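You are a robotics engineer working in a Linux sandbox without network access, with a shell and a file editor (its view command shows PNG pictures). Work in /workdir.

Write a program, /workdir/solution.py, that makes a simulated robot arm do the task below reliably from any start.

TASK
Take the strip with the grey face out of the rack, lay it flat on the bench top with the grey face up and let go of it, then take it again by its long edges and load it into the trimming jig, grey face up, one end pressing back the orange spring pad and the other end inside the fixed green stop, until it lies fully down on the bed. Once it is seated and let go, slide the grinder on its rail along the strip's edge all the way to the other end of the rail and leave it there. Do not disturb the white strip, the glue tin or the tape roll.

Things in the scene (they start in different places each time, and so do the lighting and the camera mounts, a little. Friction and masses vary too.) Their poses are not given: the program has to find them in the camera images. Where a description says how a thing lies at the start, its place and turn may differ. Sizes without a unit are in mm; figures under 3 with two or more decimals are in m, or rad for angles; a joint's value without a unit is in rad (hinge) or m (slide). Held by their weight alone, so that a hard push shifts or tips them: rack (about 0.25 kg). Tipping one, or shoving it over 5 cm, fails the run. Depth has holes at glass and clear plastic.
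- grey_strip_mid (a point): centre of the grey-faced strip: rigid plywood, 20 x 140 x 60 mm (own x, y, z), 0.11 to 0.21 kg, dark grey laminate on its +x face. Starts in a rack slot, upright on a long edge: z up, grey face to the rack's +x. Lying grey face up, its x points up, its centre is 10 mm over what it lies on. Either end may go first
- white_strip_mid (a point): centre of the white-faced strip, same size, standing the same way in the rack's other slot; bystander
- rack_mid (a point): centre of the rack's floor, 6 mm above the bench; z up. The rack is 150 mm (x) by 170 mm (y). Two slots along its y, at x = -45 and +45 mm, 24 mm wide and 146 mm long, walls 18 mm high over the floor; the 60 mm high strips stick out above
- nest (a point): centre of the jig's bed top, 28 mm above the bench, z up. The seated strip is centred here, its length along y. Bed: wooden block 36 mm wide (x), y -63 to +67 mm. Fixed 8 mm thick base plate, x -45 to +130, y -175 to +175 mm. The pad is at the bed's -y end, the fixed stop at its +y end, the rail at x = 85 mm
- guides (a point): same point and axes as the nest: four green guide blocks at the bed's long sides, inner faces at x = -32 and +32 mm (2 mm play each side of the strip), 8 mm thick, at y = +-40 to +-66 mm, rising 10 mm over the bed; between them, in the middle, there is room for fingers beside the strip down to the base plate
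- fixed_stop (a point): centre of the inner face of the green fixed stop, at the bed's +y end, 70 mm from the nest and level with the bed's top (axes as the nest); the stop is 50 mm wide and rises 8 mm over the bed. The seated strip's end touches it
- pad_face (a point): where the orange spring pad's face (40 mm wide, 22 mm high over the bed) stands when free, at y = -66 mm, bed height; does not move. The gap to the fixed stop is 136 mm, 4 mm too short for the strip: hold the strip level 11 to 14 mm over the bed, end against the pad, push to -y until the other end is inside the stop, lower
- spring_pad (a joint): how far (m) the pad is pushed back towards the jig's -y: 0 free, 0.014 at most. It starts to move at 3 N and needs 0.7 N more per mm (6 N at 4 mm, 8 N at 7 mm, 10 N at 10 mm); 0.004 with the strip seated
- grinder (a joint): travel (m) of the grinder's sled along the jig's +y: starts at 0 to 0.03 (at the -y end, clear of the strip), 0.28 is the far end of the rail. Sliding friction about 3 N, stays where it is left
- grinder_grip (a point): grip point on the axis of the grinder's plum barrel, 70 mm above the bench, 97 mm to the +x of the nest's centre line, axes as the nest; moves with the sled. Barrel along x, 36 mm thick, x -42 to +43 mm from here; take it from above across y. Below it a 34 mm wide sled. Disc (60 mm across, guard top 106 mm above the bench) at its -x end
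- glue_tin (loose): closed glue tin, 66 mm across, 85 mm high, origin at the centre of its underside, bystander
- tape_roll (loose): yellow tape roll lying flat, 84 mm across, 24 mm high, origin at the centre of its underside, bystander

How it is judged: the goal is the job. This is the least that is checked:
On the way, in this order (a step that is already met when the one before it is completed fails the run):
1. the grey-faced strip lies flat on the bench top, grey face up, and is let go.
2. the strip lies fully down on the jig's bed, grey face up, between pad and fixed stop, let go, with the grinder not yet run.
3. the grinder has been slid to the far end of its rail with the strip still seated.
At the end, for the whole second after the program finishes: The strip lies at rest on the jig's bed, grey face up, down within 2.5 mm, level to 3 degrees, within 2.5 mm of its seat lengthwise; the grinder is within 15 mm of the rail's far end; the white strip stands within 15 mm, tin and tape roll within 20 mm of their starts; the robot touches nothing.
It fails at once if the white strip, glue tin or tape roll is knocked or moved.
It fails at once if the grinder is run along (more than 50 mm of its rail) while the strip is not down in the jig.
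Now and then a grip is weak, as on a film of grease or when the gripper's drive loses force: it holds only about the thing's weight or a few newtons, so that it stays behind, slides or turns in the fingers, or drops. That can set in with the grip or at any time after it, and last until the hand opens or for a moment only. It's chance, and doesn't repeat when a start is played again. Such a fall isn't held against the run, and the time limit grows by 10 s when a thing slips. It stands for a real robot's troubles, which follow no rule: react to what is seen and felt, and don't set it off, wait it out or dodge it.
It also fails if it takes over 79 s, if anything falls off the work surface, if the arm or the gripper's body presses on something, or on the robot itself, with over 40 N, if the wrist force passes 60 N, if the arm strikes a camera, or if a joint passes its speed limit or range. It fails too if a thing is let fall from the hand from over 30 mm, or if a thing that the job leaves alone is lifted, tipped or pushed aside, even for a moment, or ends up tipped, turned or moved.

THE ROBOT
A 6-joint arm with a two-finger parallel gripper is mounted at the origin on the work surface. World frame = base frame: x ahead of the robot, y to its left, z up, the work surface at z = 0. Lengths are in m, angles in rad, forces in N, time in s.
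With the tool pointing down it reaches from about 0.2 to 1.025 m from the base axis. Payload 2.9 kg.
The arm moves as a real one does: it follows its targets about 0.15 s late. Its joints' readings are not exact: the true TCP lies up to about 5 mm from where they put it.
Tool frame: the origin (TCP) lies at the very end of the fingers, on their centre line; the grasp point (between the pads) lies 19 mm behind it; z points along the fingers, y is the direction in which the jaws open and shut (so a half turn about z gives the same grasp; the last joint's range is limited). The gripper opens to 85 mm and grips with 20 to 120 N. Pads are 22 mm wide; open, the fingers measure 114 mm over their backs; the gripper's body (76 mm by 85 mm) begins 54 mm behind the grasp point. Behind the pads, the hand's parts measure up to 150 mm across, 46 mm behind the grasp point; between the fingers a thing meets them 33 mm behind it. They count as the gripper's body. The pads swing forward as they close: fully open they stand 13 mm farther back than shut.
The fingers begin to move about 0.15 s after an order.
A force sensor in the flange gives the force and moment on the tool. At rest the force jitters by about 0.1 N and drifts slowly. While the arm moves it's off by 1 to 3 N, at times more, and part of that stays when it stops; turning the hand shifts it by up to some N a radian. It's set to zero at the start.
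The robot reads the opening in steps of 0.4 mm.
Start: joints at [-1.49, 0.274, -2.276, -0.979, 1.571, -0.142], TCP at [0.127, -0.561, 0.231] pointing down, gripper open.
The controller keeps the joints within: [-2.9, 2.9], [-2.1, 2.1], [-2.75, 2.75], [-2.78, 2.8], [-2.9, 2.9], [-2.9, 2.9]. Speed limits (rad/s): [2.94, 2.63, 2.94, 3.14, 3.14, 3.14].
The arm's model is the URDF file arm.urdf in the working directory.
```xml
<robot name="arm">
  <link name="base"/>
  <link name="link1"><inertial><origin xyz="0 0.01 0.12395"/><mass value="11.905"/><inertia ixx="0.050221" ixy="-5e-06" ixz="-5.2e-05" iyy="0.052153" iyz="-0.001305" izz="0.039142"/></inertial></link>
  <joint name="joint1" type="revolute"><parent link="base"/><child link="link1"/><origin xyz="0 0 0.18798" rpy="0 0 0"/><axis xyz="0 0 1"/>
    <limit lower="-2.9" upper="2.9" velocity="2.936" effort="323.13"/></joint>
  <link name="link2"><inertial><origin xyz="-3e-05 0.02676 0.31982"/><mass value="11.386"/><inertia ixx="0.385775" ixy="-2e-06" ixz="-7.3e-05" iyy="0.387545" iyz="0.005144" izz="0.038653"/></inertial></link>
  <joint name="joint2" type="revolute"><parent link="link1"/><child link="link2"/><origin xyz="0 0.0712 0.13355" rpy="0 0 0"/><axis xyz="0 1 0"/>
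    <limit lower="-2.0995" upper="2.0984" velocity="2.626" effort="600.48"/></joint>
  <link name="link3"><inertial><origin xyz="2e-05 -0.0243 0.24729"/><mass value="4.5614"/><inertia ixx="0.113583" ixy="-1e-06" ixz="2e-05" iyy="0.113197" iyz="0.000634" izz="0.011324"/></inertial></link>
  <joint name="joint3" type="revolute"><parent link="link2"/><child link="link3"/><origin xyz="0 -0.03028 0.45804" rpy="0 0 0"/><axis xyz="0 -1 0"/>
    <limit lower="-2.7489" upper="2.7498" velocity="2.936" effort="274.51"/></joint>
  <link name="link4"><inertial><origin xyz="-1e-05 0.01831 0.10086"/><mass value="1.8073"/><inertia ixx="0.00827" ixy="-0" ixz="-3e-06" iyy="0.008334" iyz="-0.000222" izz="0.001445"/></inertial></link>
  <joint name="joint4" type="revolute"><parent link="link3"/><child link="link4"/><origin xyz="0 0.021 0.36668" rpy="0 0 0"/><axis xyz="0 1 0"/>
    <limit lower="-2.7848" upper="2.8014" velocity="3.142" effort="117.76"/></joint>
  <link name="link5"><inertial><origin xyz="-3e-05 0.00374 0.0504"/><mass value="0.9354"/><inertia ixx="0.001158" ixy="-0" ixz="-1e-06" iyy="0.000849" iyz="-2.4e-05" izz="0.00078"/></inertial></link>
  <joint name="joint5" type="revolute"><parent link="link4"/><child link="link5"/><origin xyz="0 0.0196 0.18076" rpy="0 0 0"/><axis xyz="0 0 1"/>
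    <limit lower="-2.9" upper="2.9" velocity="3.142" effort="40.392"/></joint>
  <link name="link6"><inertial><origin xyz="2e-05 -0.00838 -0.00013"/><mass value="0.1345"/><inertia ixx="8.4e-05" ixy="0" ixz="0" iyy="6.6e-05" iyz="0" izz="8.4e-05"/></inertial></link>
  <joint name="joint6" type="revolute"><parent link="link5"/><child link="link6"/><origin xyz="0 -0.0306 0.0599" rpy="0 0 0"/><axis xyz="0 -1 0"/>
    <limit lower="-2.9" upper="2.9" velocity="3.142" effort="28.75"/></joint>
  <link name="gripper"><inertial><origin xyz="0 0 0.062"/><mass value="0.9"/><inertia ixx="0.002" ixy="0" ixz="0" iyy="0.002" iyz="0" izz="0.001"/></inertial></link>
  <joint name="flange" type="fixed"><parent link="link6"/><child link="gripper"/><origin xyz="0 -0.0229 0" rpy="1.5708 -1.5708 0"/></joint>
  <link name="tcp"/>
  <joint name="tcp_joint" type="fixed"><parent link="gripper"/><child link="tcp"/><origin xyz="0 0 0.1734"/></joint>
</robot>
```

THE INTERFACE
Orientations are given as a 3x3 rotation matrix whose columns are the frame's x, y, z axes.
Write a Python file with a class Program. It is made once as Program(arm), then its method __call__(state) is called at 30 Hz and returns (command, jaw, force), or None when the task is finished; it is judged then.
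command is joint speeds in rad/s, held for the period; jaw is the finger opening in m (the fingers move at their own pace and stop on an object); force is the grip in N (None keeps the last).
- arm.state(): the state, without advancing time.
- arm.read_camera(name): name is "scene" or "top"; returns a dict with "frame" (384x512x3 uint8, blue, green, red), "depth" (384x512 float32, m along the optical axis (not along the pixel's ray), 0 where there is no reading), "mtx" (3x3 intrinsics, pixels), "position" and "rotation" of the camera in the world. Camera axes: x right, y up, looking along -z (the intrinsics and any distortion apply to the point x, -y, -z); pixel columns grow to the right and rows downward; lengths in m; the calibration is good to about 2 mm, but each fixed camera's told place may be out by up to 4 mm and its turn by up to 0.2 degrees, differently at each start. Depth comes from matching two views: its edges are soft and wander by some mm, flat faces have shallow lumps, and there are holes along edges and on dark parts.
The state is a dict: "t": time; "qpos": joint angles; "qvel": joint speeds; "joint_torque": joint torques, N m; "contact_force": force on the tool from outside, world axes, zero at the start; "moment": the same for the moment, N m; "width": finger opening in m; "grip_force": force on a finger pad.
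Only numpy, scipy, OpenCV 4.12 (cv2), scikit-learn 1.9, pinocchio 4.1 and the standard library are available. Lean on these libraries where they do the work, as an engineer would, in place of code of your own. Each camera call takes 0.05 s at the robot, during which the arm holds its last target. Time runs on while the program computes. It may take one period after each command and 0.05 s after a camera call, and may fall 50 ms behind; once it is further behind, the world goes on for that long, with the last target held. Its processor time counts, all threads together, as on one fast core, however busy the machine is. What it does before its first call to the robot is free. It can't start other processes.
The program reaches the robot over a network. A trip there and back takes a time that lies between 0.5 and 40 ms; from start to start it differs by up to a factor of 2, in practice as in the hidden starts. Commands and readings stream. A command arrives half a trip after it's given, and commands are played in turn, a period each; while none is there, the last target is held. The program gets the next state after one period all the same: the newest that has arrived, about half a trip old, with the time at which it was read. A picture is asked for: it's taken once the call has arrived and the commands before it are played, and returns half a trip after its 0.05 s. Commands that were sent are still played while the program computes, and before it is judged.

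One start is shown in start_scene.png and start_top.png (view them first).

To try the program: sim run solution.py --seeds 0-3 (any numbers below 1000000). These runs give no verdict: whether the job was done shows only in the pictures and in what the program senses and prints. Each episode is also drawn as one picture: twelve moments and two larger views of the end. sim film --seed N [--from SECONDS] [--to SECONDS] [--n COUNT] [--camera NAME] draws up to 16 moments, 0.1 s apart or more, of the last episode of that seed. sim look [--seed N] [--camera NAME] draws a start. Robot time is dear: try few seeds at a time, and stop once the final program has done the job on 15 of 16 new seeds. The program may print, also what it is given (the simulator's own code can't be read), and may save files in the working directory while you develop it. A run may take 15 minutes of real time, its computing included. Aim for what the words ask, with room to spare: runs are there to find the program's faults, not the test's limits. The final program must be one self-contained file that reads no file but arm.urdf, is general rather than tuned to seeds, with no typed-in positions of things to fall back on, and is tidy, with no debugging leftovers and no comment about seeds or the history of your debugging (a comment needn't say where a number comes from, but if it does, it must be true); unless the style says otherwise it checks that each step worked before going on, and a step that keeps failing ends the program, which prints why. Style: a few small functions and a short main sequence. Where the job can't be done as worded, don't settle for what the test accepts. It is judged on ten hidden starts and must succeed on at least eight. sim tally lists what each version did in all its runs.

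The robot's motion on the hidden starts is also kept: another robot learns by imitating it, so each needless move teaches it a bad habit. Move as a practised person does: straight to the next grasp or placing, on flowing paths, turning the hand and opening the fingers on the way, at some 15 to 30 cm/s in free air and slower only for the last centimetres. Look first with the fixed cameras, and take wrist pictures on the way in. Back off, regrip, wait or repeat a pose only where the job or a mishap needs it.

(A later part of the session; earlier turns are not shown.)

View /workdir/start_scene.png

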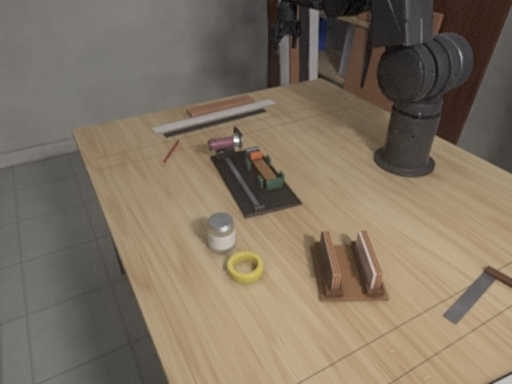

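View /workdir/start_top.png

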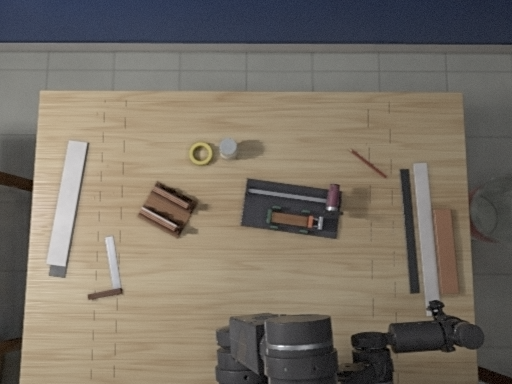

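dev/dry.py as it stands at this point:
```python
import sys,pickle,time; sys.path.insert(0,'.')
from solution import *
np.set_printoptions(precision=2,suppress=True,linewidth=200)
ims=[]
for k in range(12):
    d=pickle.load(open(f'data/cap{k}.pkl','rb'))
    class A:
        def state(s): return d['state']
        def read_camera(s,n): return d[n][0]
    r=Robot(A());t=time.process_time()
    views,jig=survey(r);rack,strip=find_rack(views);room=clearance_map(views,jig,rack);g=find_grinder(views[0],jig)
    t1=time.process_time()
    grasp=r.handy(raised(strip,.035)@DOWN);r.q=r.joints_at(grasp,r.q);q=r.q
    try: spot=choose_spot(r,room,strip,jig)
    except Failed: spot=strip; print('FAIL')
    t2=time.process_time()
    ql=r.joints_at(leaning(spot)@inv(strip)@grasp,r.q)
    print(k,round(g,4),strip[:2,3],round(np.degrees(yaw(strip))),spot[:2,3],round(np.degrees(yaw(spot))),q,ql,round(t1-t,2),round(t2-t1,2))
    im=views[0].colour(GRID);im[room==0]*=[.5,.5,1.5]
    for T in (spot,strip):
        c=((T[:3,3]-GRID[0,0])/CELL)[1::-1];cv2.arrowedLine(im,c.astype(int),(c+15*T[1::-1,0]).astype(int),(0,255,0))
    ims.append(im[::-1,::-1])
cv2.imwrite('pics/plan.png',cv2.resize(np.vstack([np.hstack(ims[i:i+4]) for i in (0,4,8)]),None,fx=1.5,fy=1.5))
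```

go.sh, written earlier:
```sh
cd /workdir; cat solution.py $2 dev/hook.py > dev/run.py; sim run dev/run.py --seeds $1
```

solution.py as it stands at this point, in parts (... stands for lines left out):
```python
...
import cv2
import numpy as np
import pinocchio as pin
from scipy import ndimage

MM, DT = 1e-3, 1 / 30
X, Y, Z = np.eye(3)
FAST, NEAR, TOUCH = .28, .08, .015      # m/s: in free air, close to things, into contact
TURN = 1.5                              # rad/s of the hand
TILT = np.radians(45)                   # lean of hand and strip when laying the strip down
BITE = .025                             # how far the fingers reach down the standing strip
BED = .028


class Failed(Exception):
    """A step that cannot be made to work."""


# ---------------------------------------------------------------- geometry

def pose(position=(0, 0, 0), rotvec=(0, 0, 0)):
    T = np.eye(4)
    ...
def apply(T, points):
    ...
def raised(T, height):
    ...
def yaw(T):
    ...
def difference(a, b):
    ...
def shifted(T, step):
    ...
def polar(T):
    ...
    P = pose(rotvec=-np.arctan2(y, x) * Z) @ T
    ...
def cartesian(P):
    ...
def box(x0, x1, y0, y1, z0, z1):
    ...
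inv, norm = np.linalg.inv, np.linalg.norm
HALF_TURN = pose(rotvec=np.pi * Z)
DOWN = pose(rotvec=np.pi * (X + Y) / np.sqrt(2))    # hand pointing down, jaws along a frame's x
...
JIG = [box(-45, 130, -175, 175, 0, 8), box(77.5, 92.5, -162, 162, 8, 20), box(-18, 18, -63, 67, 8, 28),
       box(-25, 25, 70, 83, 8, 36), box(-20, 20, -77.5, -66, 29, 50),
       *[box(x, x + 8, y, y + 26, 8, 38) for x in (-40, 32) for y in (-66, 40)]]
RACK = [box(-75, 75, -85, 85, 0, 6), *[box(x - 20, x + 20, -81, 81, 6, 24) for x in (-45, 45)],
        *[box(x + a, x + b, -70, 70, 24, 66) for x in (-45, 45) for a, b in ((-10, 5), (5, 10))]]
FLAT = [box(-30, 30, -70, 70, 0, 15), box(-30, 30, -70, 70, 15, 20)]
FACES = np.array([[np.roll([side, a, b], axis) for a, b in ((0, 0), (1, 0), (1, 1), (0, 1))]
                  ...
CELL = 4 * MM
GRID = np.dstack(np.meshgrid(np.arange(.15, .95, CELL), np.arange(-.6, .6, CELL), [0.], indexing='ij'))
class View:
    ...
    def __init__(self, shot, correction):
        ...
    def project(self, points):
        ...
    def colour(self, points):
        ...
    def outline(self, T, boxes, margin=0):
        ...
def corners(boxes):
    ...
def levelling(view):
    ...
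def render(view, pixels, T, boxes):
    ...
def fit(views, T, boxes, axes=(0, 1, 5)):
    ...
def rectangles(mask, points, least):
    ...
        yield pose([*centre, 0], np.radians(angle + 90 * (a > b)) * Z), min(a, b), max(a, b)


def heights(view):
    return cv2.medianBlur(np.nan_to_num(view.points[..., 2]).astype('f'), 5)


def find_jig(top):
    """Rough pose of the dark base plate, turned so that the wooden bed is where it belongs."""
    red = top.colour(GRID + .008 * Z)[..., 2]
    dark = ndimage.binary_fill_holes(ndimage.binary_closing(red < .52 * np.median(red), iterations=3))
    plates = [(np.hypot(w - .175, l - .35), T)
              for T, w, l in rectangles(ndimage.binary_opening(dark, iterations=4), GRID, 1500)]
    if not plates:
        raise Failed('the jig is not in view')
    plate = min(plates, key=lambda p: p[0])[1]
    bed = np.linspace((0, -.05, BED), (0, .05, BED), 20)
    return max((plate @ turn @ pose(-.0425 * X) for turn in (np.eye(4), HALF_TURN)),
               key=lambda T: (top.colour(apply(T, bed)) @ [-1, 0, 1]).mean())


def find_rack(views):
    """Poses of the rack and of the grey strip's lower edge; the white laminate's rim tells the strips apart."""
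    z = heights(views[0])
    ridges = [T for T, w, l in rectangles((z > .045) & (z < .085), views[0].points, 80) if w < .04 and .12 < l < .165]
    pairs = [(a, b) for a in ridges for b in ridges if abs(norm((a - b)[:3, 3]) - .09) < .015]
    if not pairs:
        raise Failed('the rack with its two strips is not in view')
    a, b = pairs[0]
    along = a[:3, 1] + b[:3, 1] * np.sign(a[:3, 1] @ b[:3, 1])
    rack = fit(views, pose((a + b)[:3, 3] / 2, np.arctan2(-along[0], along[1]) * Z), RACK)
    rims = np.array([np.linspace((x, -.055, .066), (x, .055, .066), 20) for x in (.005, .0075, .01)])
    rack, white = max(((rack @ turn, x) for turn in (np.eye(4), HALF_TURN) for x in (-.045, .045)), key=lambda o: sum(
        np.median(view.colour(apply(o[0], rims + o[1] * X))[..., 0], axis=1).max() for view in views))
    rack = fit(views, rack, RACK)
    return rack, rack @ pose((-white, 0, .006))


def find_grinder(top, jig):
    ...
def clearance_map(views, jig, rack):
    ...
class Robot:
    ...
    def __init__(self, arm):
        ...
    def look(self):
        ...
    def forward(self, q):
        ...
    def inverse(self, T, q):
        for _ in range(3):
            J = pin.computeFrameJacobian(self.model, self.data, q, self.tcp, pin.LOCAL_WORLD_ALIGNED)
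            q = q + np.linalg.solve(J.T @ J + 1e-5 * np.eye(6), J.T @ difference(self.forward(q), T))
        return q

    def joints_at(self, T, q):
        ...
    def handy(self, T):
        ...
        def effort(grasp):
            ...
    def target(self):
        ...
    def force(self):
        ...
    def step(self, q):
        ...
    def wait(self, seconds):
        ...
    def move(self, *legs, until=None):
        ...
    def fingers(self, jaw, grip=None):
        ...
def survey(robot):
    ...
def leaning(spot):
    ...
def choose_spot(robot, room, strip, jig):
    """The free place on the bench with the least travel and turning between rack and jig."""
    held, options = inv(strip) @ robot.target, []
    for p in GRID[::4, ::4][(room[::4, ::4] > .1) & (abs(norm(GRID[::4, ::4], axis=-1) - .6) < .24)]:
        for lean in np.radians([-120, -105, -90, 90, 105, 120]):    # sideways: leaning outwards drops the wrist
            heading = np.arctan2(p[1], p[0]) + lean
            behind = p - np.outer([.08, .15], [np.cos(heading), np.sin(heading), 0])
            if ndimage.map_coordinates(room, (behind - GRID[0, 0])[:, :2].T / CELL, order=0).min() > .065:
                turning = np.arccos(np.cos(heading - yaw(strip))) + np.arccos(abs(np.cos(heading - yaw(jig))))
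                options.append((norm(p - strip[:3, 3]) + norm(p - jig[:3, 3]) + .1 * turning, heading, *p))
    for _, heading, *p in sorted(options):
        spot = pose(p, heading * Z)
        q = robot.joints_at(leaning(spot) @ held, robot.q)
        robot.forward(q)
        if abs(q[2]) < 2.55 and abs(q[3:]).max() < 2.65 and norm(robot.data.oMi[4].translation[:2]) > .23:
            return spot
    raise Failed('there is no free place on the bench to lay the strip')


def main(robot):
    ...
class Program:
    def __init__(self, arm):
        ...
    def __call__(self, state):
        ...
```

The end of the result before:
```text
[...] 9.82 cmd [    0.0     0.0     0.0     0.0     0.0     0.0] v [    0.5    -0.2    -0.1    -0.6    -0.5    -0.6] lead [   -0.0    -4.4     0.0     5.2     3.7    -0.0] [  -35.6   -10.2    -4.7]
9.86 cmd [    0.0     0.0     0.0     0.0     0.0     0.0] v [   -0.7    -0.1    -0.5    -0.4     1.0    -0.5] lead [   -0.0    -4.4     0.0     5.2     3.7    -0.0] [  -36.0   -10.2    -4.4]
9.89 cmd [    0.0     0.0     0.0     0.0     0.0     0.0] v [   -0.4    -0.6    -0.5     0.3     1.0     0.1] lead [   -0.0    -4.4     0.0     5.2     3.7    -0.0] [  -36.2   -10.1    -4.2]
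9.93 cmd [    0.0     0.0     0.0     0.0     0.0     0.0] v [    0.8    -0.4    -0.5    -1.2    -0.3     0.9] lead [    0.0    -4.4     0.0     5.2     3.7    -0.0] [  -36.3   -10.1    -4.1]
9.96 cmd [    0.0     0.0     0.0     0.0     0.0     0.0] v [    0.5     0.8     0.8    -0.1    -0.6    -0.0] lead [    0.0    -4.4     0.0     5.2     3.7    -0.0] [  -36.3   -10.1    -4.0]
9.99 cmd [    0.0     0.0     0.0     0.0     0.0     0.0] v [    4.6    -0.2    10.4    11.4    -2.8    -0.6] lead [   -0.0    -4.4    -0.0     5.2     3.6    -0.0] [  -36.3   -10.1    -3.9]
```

```bash
cd /workdir; python - <<'E'
import cv2,numpy as np,glob,os
fs=sorted(glob.glob('/workdir/pics/look_*.png'),key=os.path.getmtime)[-60:]
ims=[cv2.imread(f) for f in fs];print(ims[0].shape)
ims=[cv2.resize(i,(512,384))[110:290,100:400].copy() for i in ims]
for k,i in enumerate(ims): cv2.putText(i,str(100+k),(250,170),0,.5,(255,0,0))
cv2.imwrite('/workdir/pics/many.png',np.vstack([np.hstack(ims[i:i+6]) for i in range(0,60,6)]))
E
```

View /workdir/pics/many.png

```text
(384, 512, 3)
```

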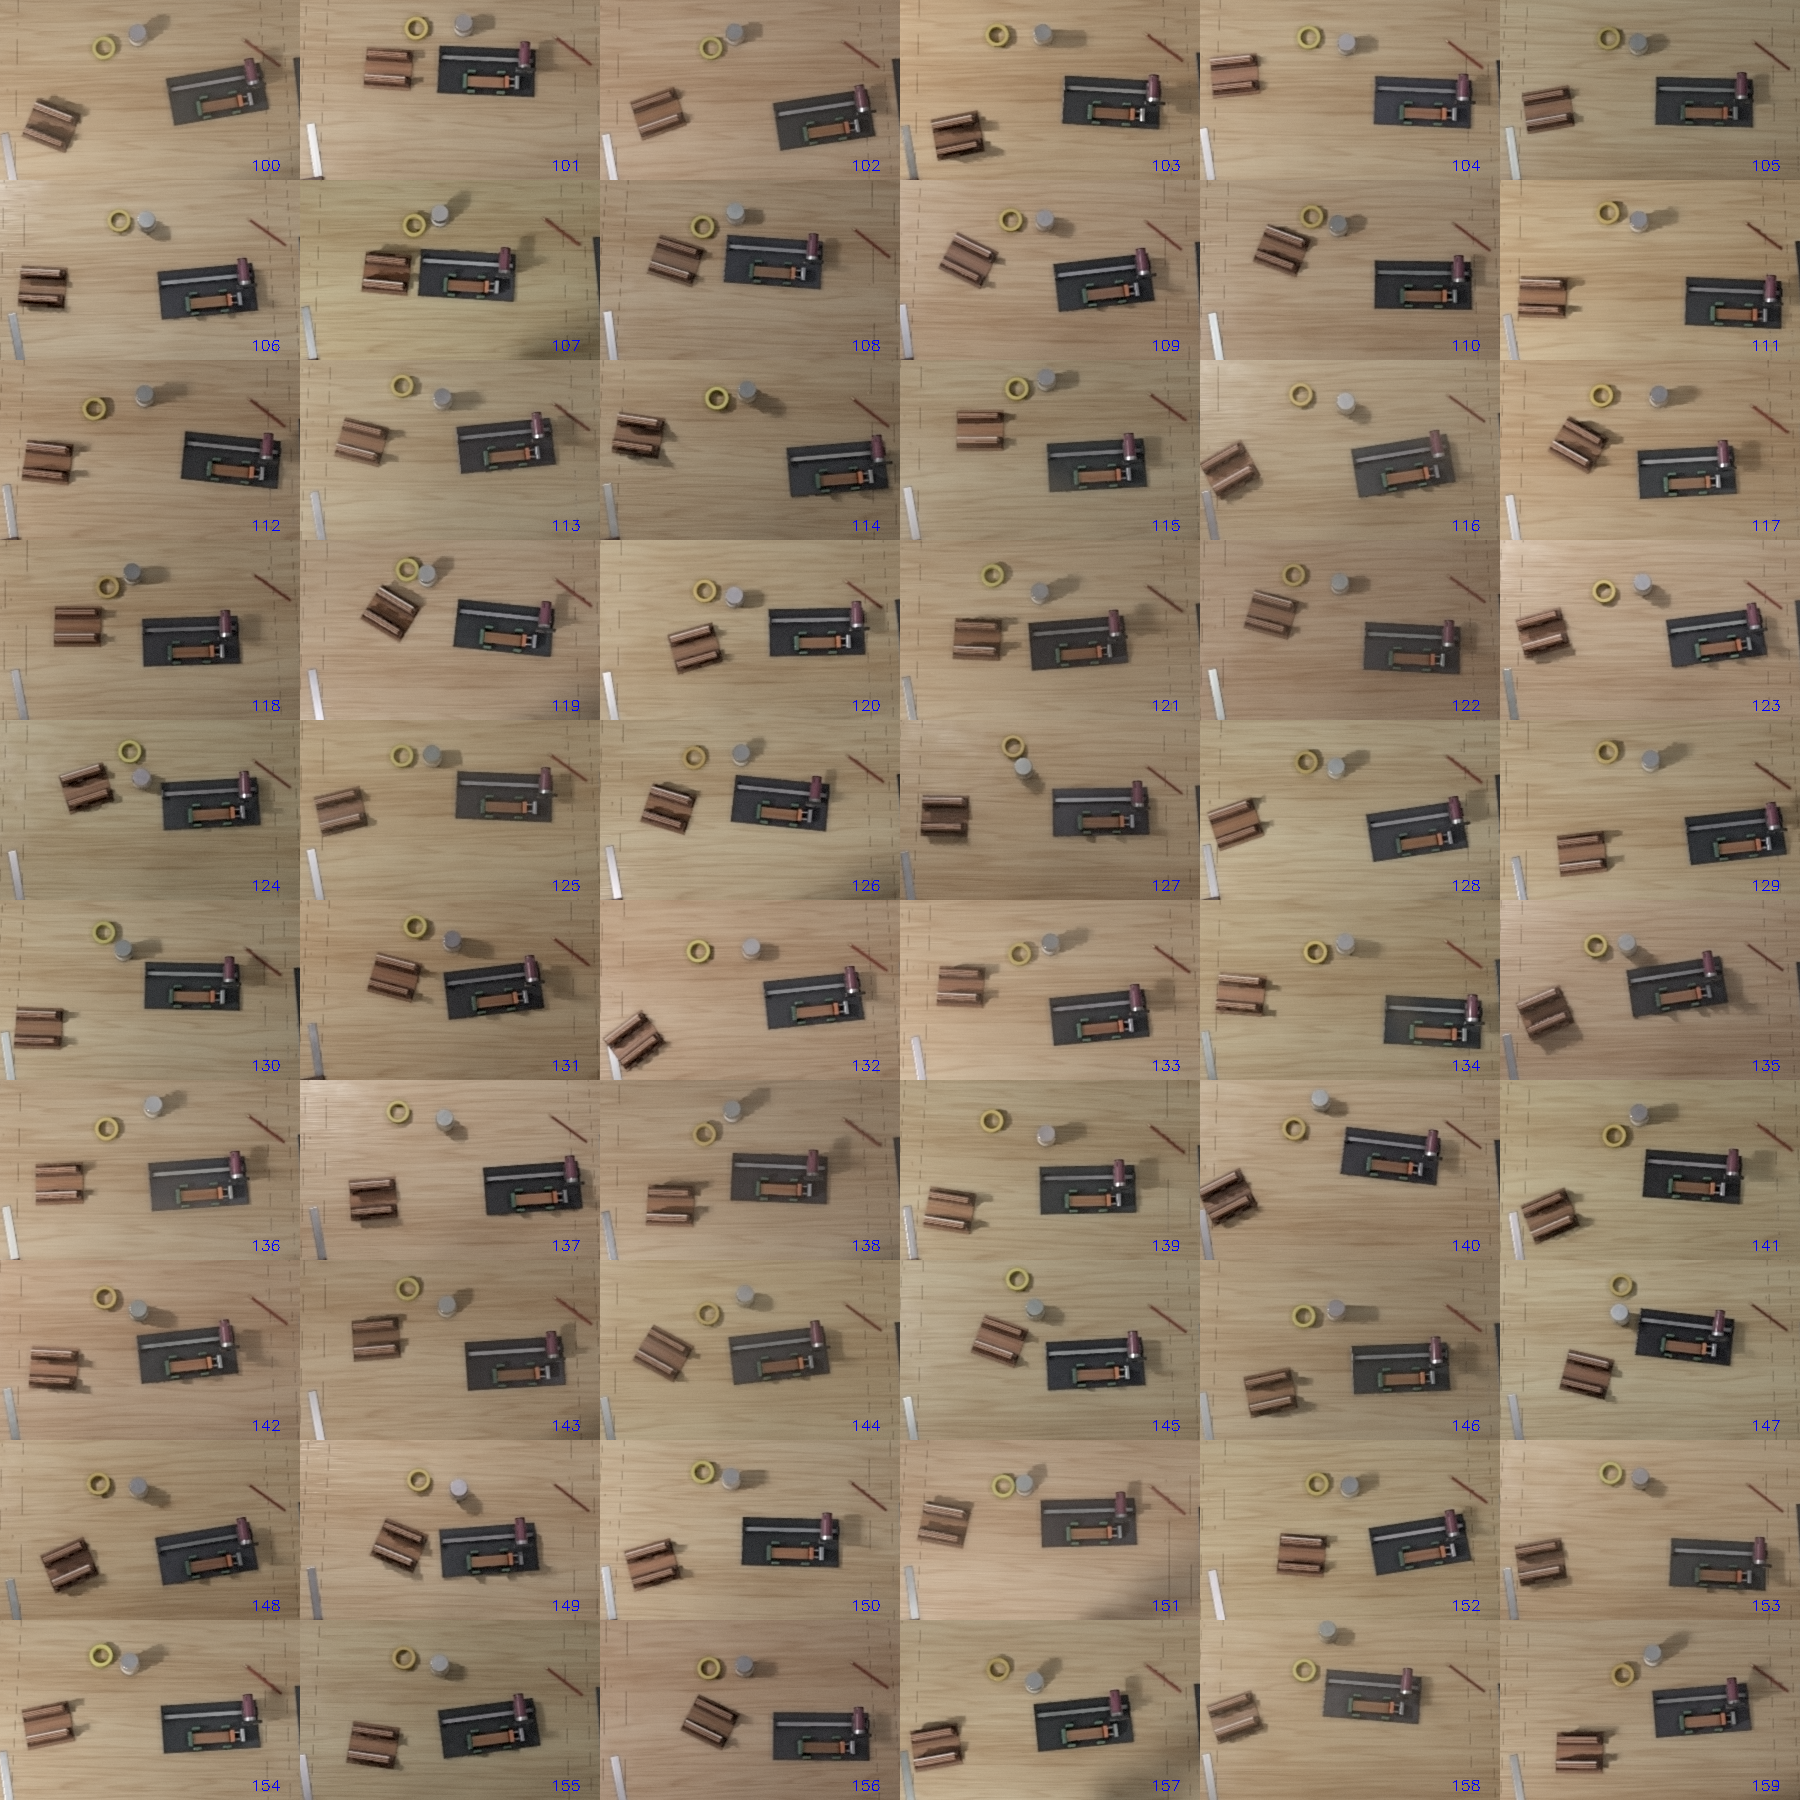

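```bash
cd /workdir; python - <<'E'
s=open('solution.py').read()
a=s.index("def find_jig");b=s.index("def find_rack")
s=s[:a]+'''def find_jig(top):
    """Rough pose from the green guides and stop; the stop weights them towards the jig's +y."""
    b, g, r = np.moveaxis(top.colour(GRID + .037 * Z), -1, 0)
    green = (g > 1.12 * r + 3) & (g > b + 5)
    for T, width, length in rectangles(ndimage.distance_transform_edt(~green) * CELL < .05, np.where(
            green[..., None], GRID, np.nan), 1500):
        if abs(width - .08) < .02 and abs(length - .15) < .02:
            if np.median(apply(inv(T), GRID[green])[:, 1]) < 0:
                T = T @ HALF_TURN
            return T @ pose(-.0085 * Y)
    raise Failed('the jig is not in view')


'''+s[b:]
s=s.replace('''        for _ in range(3):
            J = pin.computeFrameJacobian(self.model, self.data, q, self.tcp, pin.LOCAL_WORLD_ALIGNED)
            q = q + np.linalg.solve(J.T @ J + 1e-5 * np.eye(6), J.T @ difference(self.forward(q), T))
        return q
''','''        """Joints near q for pose T. With the elbow fully folded the place is kept and the hand leans."""
        weights, free = np.array([1, 1, 1, .1, .1, .1]), np.ones(6)
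        for _ in range(4):
            J = pin.computeFrameJacobian(self.model, self.data, q, self.tcp, pin.LOCAL_WORLD_ALIGNED)
            J, error = J * weights[:, None] * free, difference(self.forward(q), T) * weights
            q = q + np.linalg.solve(J.T @ J + 1e-6 * np.eye(6), J.T @ error)
            if q[2] < ELBOW:
                q[2], free[2] = ELBOW, 0
        return q
''').replace("BED = .028\n","BED = .028\nELBOW = -2.72                           # fold of the elbow, just short of its limit\n")
s=s.replace("(abs(norm(GRID[::4, ::4], axis=-1) - .6) < .24)","(abs(norm(GRID[::4, ::4], axis=-1) - .65) < .2)")
s=s.replace(".28, .08, .015",".28, .08, .01")
open('solution.py','w').write(s)
E
cat > dev/jigtest.py <<'E'
import sys,pickle,glob,os; sys.path.insert(0,'.')
from solution import *
np.set_printoptions(precision=1,suppress=True,linewidth=200)
c=pickle.load(open('data/cap0.pkl','rb'))['top'][0];o=[]
for f in sorted(glob.glob('/workdir/pics/look_*.png'),key=os.path.getmtime)[-60:]:
    v=View(dict(c,frame=cv2.imread(f)),np.eye(4))
    try: T=find_jig(v)
    except Failed: print(f,'fail');continue
    F=fit([v],T,JIG);G=fit([v],F,JIG);o.append(np.r_[difference(T,F)[[0,1,5]]*[1e3,1e3,57],difference(F,G)[[0,1,5]]*[1e3,1e3,57],yaw(F)*57,norm(F[:3,3])*1e3,find_grinder(v,F)*1e3])
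o=np.array(o);print(o.min(0),o.max(0),o.mean(0),o.std(0),sep='\n')
E
OMP_NUM_THREADS=1 python dev/jigtest.py; OMP_NUM_THREADS=1 python dev/dry.py; bash dev/go.sh 0
```

```text
/workdir/pics/look_3.png fail
/workdir/pics/look_4.png fail
/workdir/pics/look_5.png fail
/workdir/pics/look_6.png fail
/workdir/pics/look_7.png fail
/workdir/pics/look_8.png fail
/workdir/pics/look_9.png fail
/workdir/pics/look_10.png fail
/workdir/pics/look_11.png fail
/workdir/pics/look_12.png fail
/workdir/pics/look_13.png fail
/workdir/pics/look_14.png fail
/workdir/pics/look_15.png fail
/workdir/pics/look_16.png fail
/workdir/pics/look_17.png fail
/workdir/pics/look_18.png fail
/workdir/pics/look_19.png fail
/workdir/pics/look_20.png fail
/workdir/pics/look_21.png fail
/workdir/pics/look_22.png fail
/workdir/pics/look_23.png fail
/workdir/pics/look_24.png fail
/workdir/pics/look_25.png fail
/workdir/pics/look_26.png fail
/workdir/pics/look_27.png fail
/workdir/pics/look_28.png fail
/workdir/pics/look_29.png fail
/workdir/pics/look_30.png fail
/workdir/pics/look_31.png fail
/workdir/pics/look_32.png fail
/workdir/pics/look_33.png fail
/workdir/pics/look_34.png fail
/workdir/pics/look_35.png fail
/workdir/pics/look_36.png fail
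/workdir/pics/look_37.png fail
/workdir/pics/look_38.png fail
/workdir/pics/look_39.png fail
/workdir/pics/look_40.png fail
/workdir/pics/look_41.png fail
/workdir/pics/look_42.png fail
/workdir/pics/look_43.png fail
/workdir/pics/look_44.png fail
/workdir/pics/look_45.png fail
/workdir/pics/look_46.png fail
/workdir/pics/look_47.png fail
/workdir/pics/look_48.png fail
/workdir/pics/look_49.png fail
/workdir/pics/look_50.png fail
/workdir/pics/look_51.png fail
/workdir/pics/look_52.png fail
/workdir/pics/look_53.png fail
/workdir/pics/look_54.png fail
/workdir/pics/look_55.png fail
/workdir/pics/look_56.png fail
/workdir/pics/look_57.png fail
/workdir/pics/look_58.png fail
/workdir/pics/look_59.png fail
seed 0: ran (1.42 s)
  peaks (forces smoothed over 0.04 s; joint_speed as a share of its limit): {'wrist_N': 0.02, 'joint_speed': 0.0}
  printed:
    log 1
    Stopped: the jig is not in view
1 run
Traceback (most recent call last):
  File "/workdir/dev/jigtest.py", line 9, in <module>
    F=fit([v],T,JIG);G=fit([v],F,JIG);o.append(np.r_[difference(T,F)[[0,1,5]]*[1e3,1e3,57],difference(F,G)[[0,1,5]]*[1e3,1e3,57],yaw(F)*57,norm(F[:3,3])*1e3,find_grinder(v,F)*1e3])
                                                                                                                                                             ~~~~~~~~~~~~^^^^^
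  File "/workdir/solution.py", line 222, in find_grinder
    raise Failed('the grinder is not in view')
solution.Failed: the grinder is not in view
Traceback (most recent call last):
  File "/workdir/dev/dry.py", line 11, in <module>
    views,jig=survey(r);rack,strip=find_rack(views);room=clearance_map(views,jig,rack);g=find_grinder(views[0],jig)
              ~~~~~~^^^
  File "/workdir/solution.py", line 344, in survey
    seen = {'top': fit([top], find_jig(top), JIG)}
                              ~~~~~~~~^^^^^
  File "/workdir/solution.py", line 196, in find_jig
    raise Failed('the jig is not in view')
solution.Failed: the jig is not in view
```

```bash
cd /workdir; cat > dev/g.py <<'E'
import sys,pickle,glob,os; sys.path.insert(0,'.')
from solution import *
c=pickle.load(open('data/cap0.pkl','rb'))['top'][0];o=[]
for f in sorted(glob.glob('/workdir/pics/look_*.png'),key=os.path.getmtime)[-60:]:
    v=View(dict(c,frame=cv2.imread(f)),np.eye(4))
    col=v.colour(GRID+.037*Z);b,g,r=np.moveaxis(col,-1,0);x=(g-r)/(g+r+10)
    o.append(np.clip(128+x*800,0,255)[::-1,::-1]); 
    if len(o)<10: print(col.reshape(-1,3)[x.argmax()],x.max())
cv2.imwrite('pics/g.png',np.vstack([np.hstack(o[i:i+6]) for i in range(0,36,6)]).astype('u1'))
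E
python dev/g.py
```

View /workdir/pics/g.png

```text
[83.98793 96.37432 87.18145] 0.047494687
[68.112015 75.09533  62.847897] 0.08278468
[72.03191 82.05781 73.03625] 0.054644976
[29.059273 35.39709  29.315388] 0.08140144
[71.85068  76.49948  65.065796] 0.07543737
[39.48389  44.176273 37.282482] 0.07537596
[39.9805   43.817406 36.265423] 0.08383377
[15.522591 19.689749 15.323955] 0.09698812
[33.84697  36.84697  28.814554] 0.10616249
```

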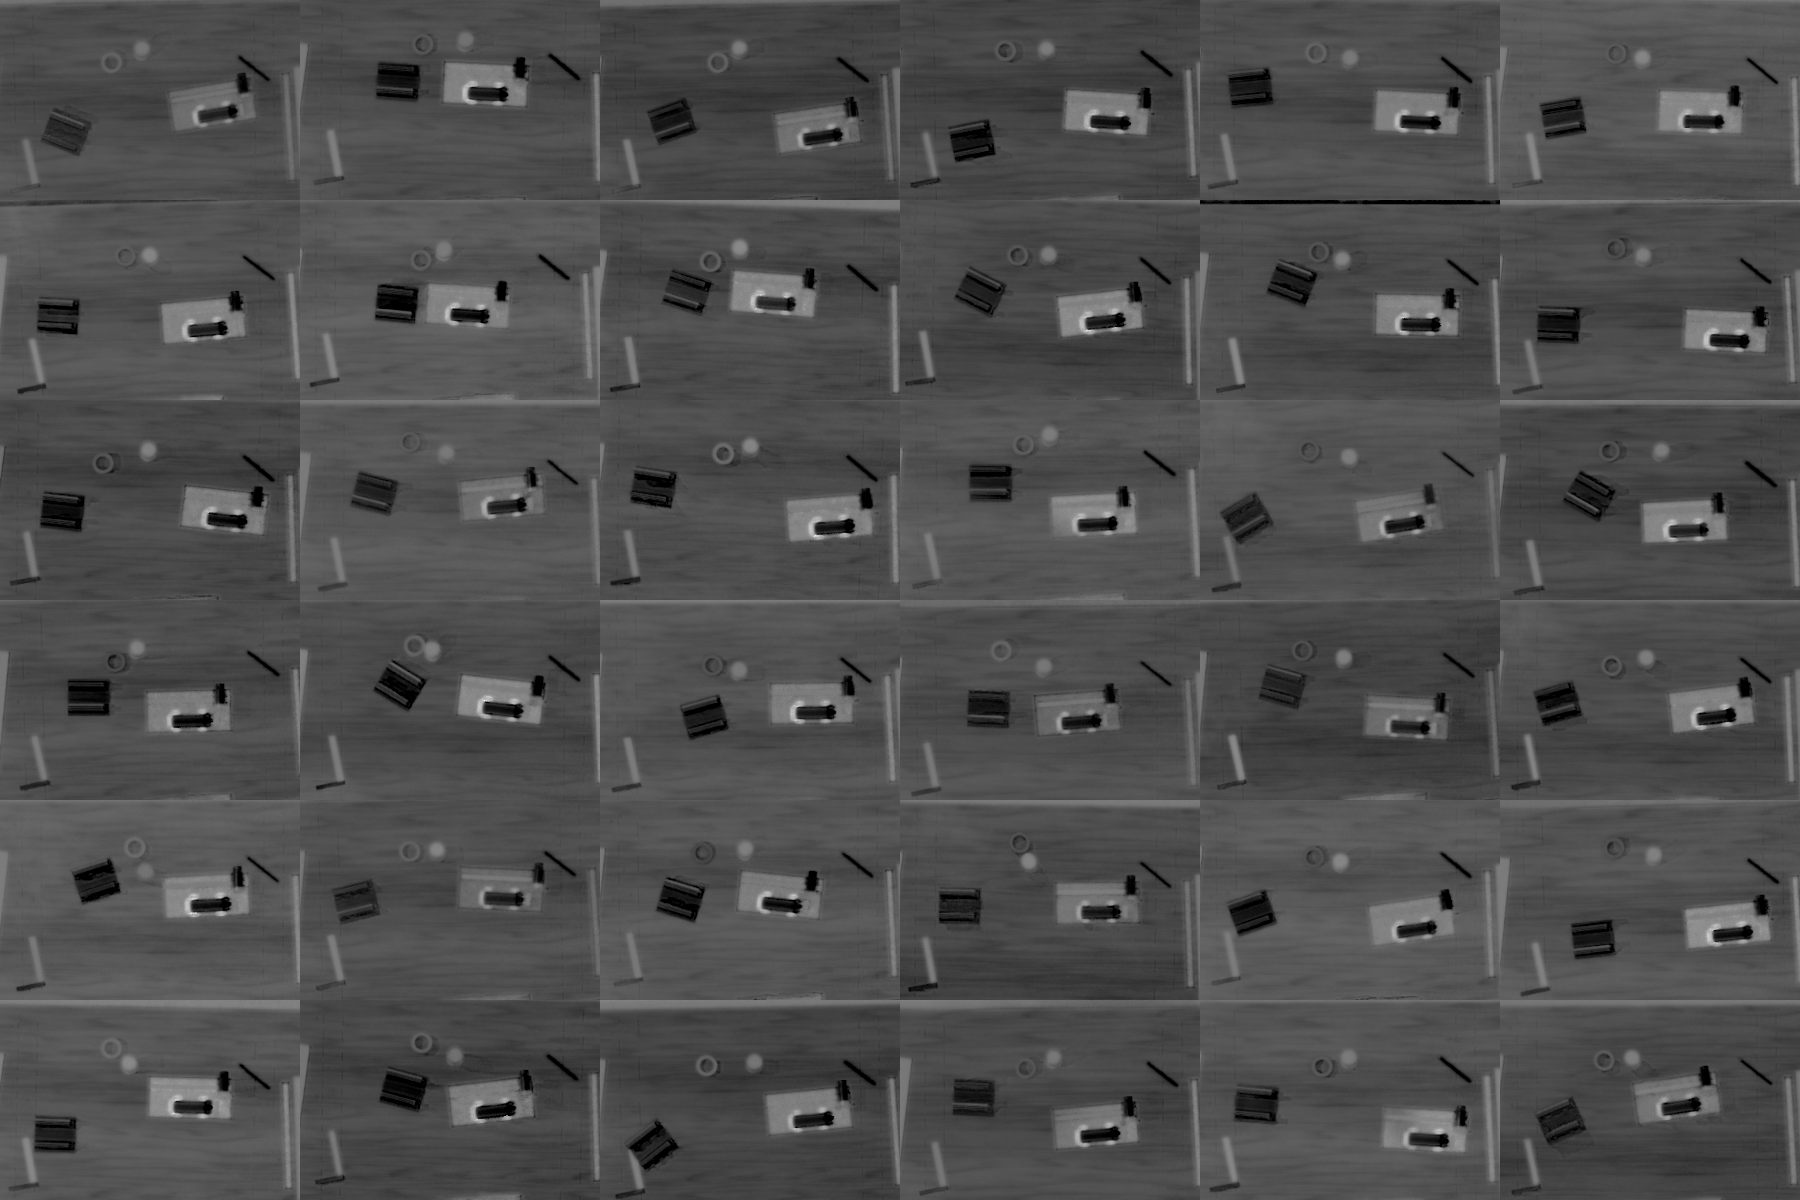

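```bash
cd /workdir; python - <<'E'
s=open('solution.py').read()
a=s.index("def find_jig");b=s.index("def find_rack")
s=s[:a]+'''def warmth(colour):
    """High for wood, lit or shaded, and near zero for grey."""
    return (colour[..., 2] - colour[..., 0]) / (colour[..., 2] + colour[..., 0] + 10)


def find_jig(top):
    """Rough pose of the grey base plate, turned so that the wooden bed is where it belongs."""
    warm = warmth(top.colour(GRID + .008 * Z))
    grey = ndimage.binary_fill_holes(ndimage.binary_closing(warm < .45 * np.median(warm), iterations=2))
    grey = cv2.morphologyEx(np.uint8(grey), cv2.MORPH_OPEN, cv2.getStructuringElement(cv2.MORPH_ELLIPSE, (25, 25)))
    bed = np.linspace((0, -.05, BED), (0, .05, BED), 20)
    for plate, width, length in rectangles(grey, GRID, 1500):
        if np.hypot(width - .175, length - .35) < .04:
            return max((plate @ turn @ pose(-.0425 * X) for turn in (np.eye(4), HALF_TURN)),
                       key=lambda T: warmth(top.colour(apply(T, bed))).mean())
    raise Failed('the jig is not in view')


'''+s[b:]
open('solution.py','w').write(s)
E
sed -i 's/,find_grinder(v,F)\*1e3/,gr(v,F)/; s/^c=pickle/def gr(v,F):\n    try: return find_grinder(v,F)*1e3\n    except Failed: print("nog"); return -120\nc=pickle/' dev/jigtest.py
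OMP_NUM_THREADS=1 python dev/jigtest.py; OMP_NUM_THREADS=1 python dev/dry.py
```

```text
/workdir/pics/look_3.png fail
/workdir/pics/look_5.png fail
/workdir/pics/look_19.png fail
/workdir/pics/look_24.png fail
/workdir/pics/look_25.png fail
/workdir/pics/look_28.png fail
/workdir/pics/look_30.png fail
/workdir/pics/look_37.png fail
/workdir/pics/look_39.png fail
/workdir/pics/look_41.png fail
/workdir/pics/look_45.png fail
/workdir/pics/look_47.png fail
/workdir/pics/look_49.png fail
/workdir/pics/look_54.png fail
/workdir/pics/look_61.png fail
[  -1.7   -6.8   -1.2   -0.1   -0.2   -0.    -7.3  448.8 -134. ]
[   1.1    0.3    1.4    0.     0.3    0.     9.2  591.3 -102.5]
[  -0.5   -2.9   -0.    -0.    -0.    -0.     1.4  515.3 -121.5]
[ 0.6  1.5  0.5  0.   0.1  0.   4.8 36.8  9.2]
0 -0.1195 [0.58 0.32] -14 [0.73 0.33] -66 [ 0.39  0.84 -2.09 -1.36  1.57 -0.93] [ 0.51  1.07 -1.61 -1.02  0.79  0.12] 0.38 0.03
1 -0.125 [0.56 0.41] 19 [0.42 0.18] -66 [ 0.51  0.86 -1.99 -1.28  1.57 -1.39] [ 0.55  1.03 -2.55 -1.86  0.8   0.2 ] 0.49 0.06
2 -0.116 [0.45 0.4 ] 11 [0.45 0.09] -79 [ 0.59  0.82 -2.28 -1.53  1.57 -1.17] [ 0.33  1.02 -2.54 -1.85  0.8   0.2 ] 0.45 0.07
3 -0.118 [0.56 0.24] -22 [0.71 0.26] -70 [ 0.28  0.82 -2.25 -1.5   1.57 -0.91] [ 0.44  1.04 -1.73 -1.11  0.79  0.12] 0.46 0.06
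4 -0.1085 [0.49 0.31] 1 [0.5  0.04] -115 [ 0.42  0.82 -2.32 -1.57  1.57 -1.16] [ 0.16  0.71 -2.22 -0.84  0.95  0.77] 0.48 0.05
5 -0.121 [0.35 0.38] -17 [0.52 0.07] -82 [ 0.67  0.84 -2.49 -1.76  1.57 -0.6 ] [ 0.26  0.97 -2.39 -1.66  0.79  0.18] 0.47 0.07
Traceback (most recent call last):
  File "/workdir/dev/dry.py", line 11, in <module>
    views,jig=survey(r);rack,strip=find_rack(views);room=clearance_map(views,jig,rack);g=find_grinder(views[0],jig)
              ~~~~~~^^^
  File "/workdir/solution.py", line 349, in survey
    seen = {'top': fit([top], find_jig(top), JIG)}
                              ~~~~~~~~^^^^^
  File "/workdir/solution.py", line 201, in find_jig
    raise Failed('the jig is not in view')
solution.Failed: the jig is not in view
```

```bash
cd /workdir; cat > dev/g.py <<'E'
import sys,pickle,glob,os; sys.path.insert(0,'.')
from solution import *
np.set_printoptions(precision=3,suppress=True,linewidth=200)
c=pickle.load(open('data/cap0.pkl','rb'))['top'][0];o=[]
for f in sorted(glob.glob('/workdir/pics/look_*.png'),key=os.path.getmtime)[-60:]:
    v=View(dict(c,frame=cv2.imread(f)),np.eye(4))
    col=v.colour(GRID);b,g,r=np.moveaxis(col,-1,0);x=(r-b)/(b+r+10);m=np.median(x)
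    o.append([m,np.percentile(x,2.5),np.percentile(x,4),np.percentile(x,12),np.percentile(r,3)/np.median(r)])
o=np.array(o);print(o[np.argsort(o[:,1]-o[:,0])][::5],(o[:,:4]-o[:,:1]).max(0),(o[:,:4]-o[:,:1]).min(0))
E
python dev/g.py
sed -i 's/warm < .45 \* np.median(warm)/warm < np.median(warm) - .07/' solution.py; OMP_NUM_THREADS=1 python dev/jigtest.py; OMP_NUM_THREADS=1 python dev/dry.py
```

```text
[[ 0.173 -0.029 -0.004  0.132  0.311]
 [ 0.181 -0.005  0.011  0.156  0.304]
 [ 0.18   0.002  0.016  0.157  0.307]
 [ 0.164 -0.01   0.008  0.126  0.349]
 [ 0.144 -0.028 -0.007  0.109  0.328]
 [ 0.15  -0.018 -0.003  0.112  0.341]
 [ 0.167  0.001  0.013  0.145  0.295]
 [ 0.155 -0.007  0.011  0.128  0.315]
 [ 0.149 -0.007  0.006  0.111  0.275]
 [ 0.163  0.023  0.038  0.129  0.369]
 [ 0.167  0.035  0.044  0.133  0.448]
 [ 0.162  0.046  0.058  0.137  0.419]] [ 0.    -0.105 -0.094 -0.019] [ 0.    -0.201 -0.176 -0.041]
/workdir/pics/look_3.png fail
/workdir/pics/look_25.png fail
/workdir/pics/look_41.png fail
/workdir/pics/look_47.png fail
/workdir/pics/look_54.png fail
[  -1.9  -14.6   -0.8   -0.1   -1.8   -0.    -7.3  448.8 -134. ]
[   1.1   -0.5    0.8    0.1    0.3    0.     9.2  591.3 -102.5]
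[  -0.4   -3.5   -0.    -0.    -0.1   -0.     1.5  514.7 -121.8]
[ 0.6  2.1  0.4  0.   0.2  0.   4.8 36.7  8.9]
0 -0.1195 [0.58 0.32] -14 [0.73 0.33] -66 [ 0.39  0.84 -2.09 -1.36  1.57 -0.93] [ 0.51  1.07 -1.61 -1.02  0.79  0.12] 0.45 0.05
1 -0.125 [0.56 0.41] 19 [0.42 0.18] -66 [ 0.51  0.86 -1.99 -1.28  1.57 -1.39] [ 0.55  1.03 -2.55 -1.86  0.8   0.2 ] 0.35 0.04
2 -0.116 [0.45 0.4 ] 11 [0.45 0.09] -79 [ 0.59  0.82 -2.28 -1.53  1.57 -1.17] [ 0.33  1.02 -2.54 -1.85  0.8   0.2 ] 0.32 0.04
3 -0.118 [0.56 0.24] -22 [0.71 0.26] -70 [ 0.28  0.82 -2.25 -1.5   1.57 -0.91] [ 0.44  1.04 -1.73 -1.11  0.79  0.12] 0.4 0.04
4 -0.1085 [0.49 0.31] 1 [0.5  0.04] -115 [ 0.42  0.82 -2.32 -1.57  1.57 -1.16] [ 0.16  0.71 -2.22 -0.84  0.95  0.77] 0.36 0.03
5 -0.121 [0.35 0.38] -17 [0.52 0.07] -82 [ 0.67  0.84 -2.49 -1.76  1.57 -0.6 ] [ 0.26  0.97 -2.39 -1.66  0.79  0.18] 0.36 0.04
6 -0.132 [0.43 0.33] -9 [0.66 0.34] -63 [ 0.49  0.83 -2.43 -1.68  1.57 -0.93] [ 0.57  1.03 -1.77 -1.14  0.79  0.12] 0.29 0.04
7 -0.1155 [0.42 0.41] 9 [0.45 0.12] -105 [ 0.64  0.82 -2.3  -1.55  1.57 -1.08] [ 0.34  0.69 -2.31 -0.91  0.95  0.78] 0.29 0.07
8 -0.1195 [0.37 0.24] -5 [0.6  0.25] -67 [ 0.39  1.01 -2.72 -2.19  1.58 -1.09] [ 0.49  0.97 -2.06 -1.35  0.79  0.14] 0.26 0.04
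9 -0.1165 [0.37 0.25] 14 [0.61 0.17] -75 [ 0.41  1.03 -2.72 -2.23  1.59 -1.41] [ 0.37  0.97 -2.09 -1.38  0.79  0.15] 0.26 0.04
10 -0.113 [0.6  0.18] -28 [0.39 0.26] -56 [ 0.17  0.83 -2.19 -1.45  1.57 -0.92] [ 0.73  1.01 -2.52 -1.82  0.79  0.2 ] 0.34 0.04
11 -0.1195 [0.33 0.31] -16 [0.45 0.02] -117 [ 0.57  0.92 -2.67 -2.03  1.57 -0.73] [ 0.14  0.68 -2.35 -0.94  0.95  0.78] 0.31 0.05
[ WARN:0@4.953] global loadsave.cpp:1063 imwrite_ Unsupported depth image for selected encoder is fallbacked to CV_8U.
```

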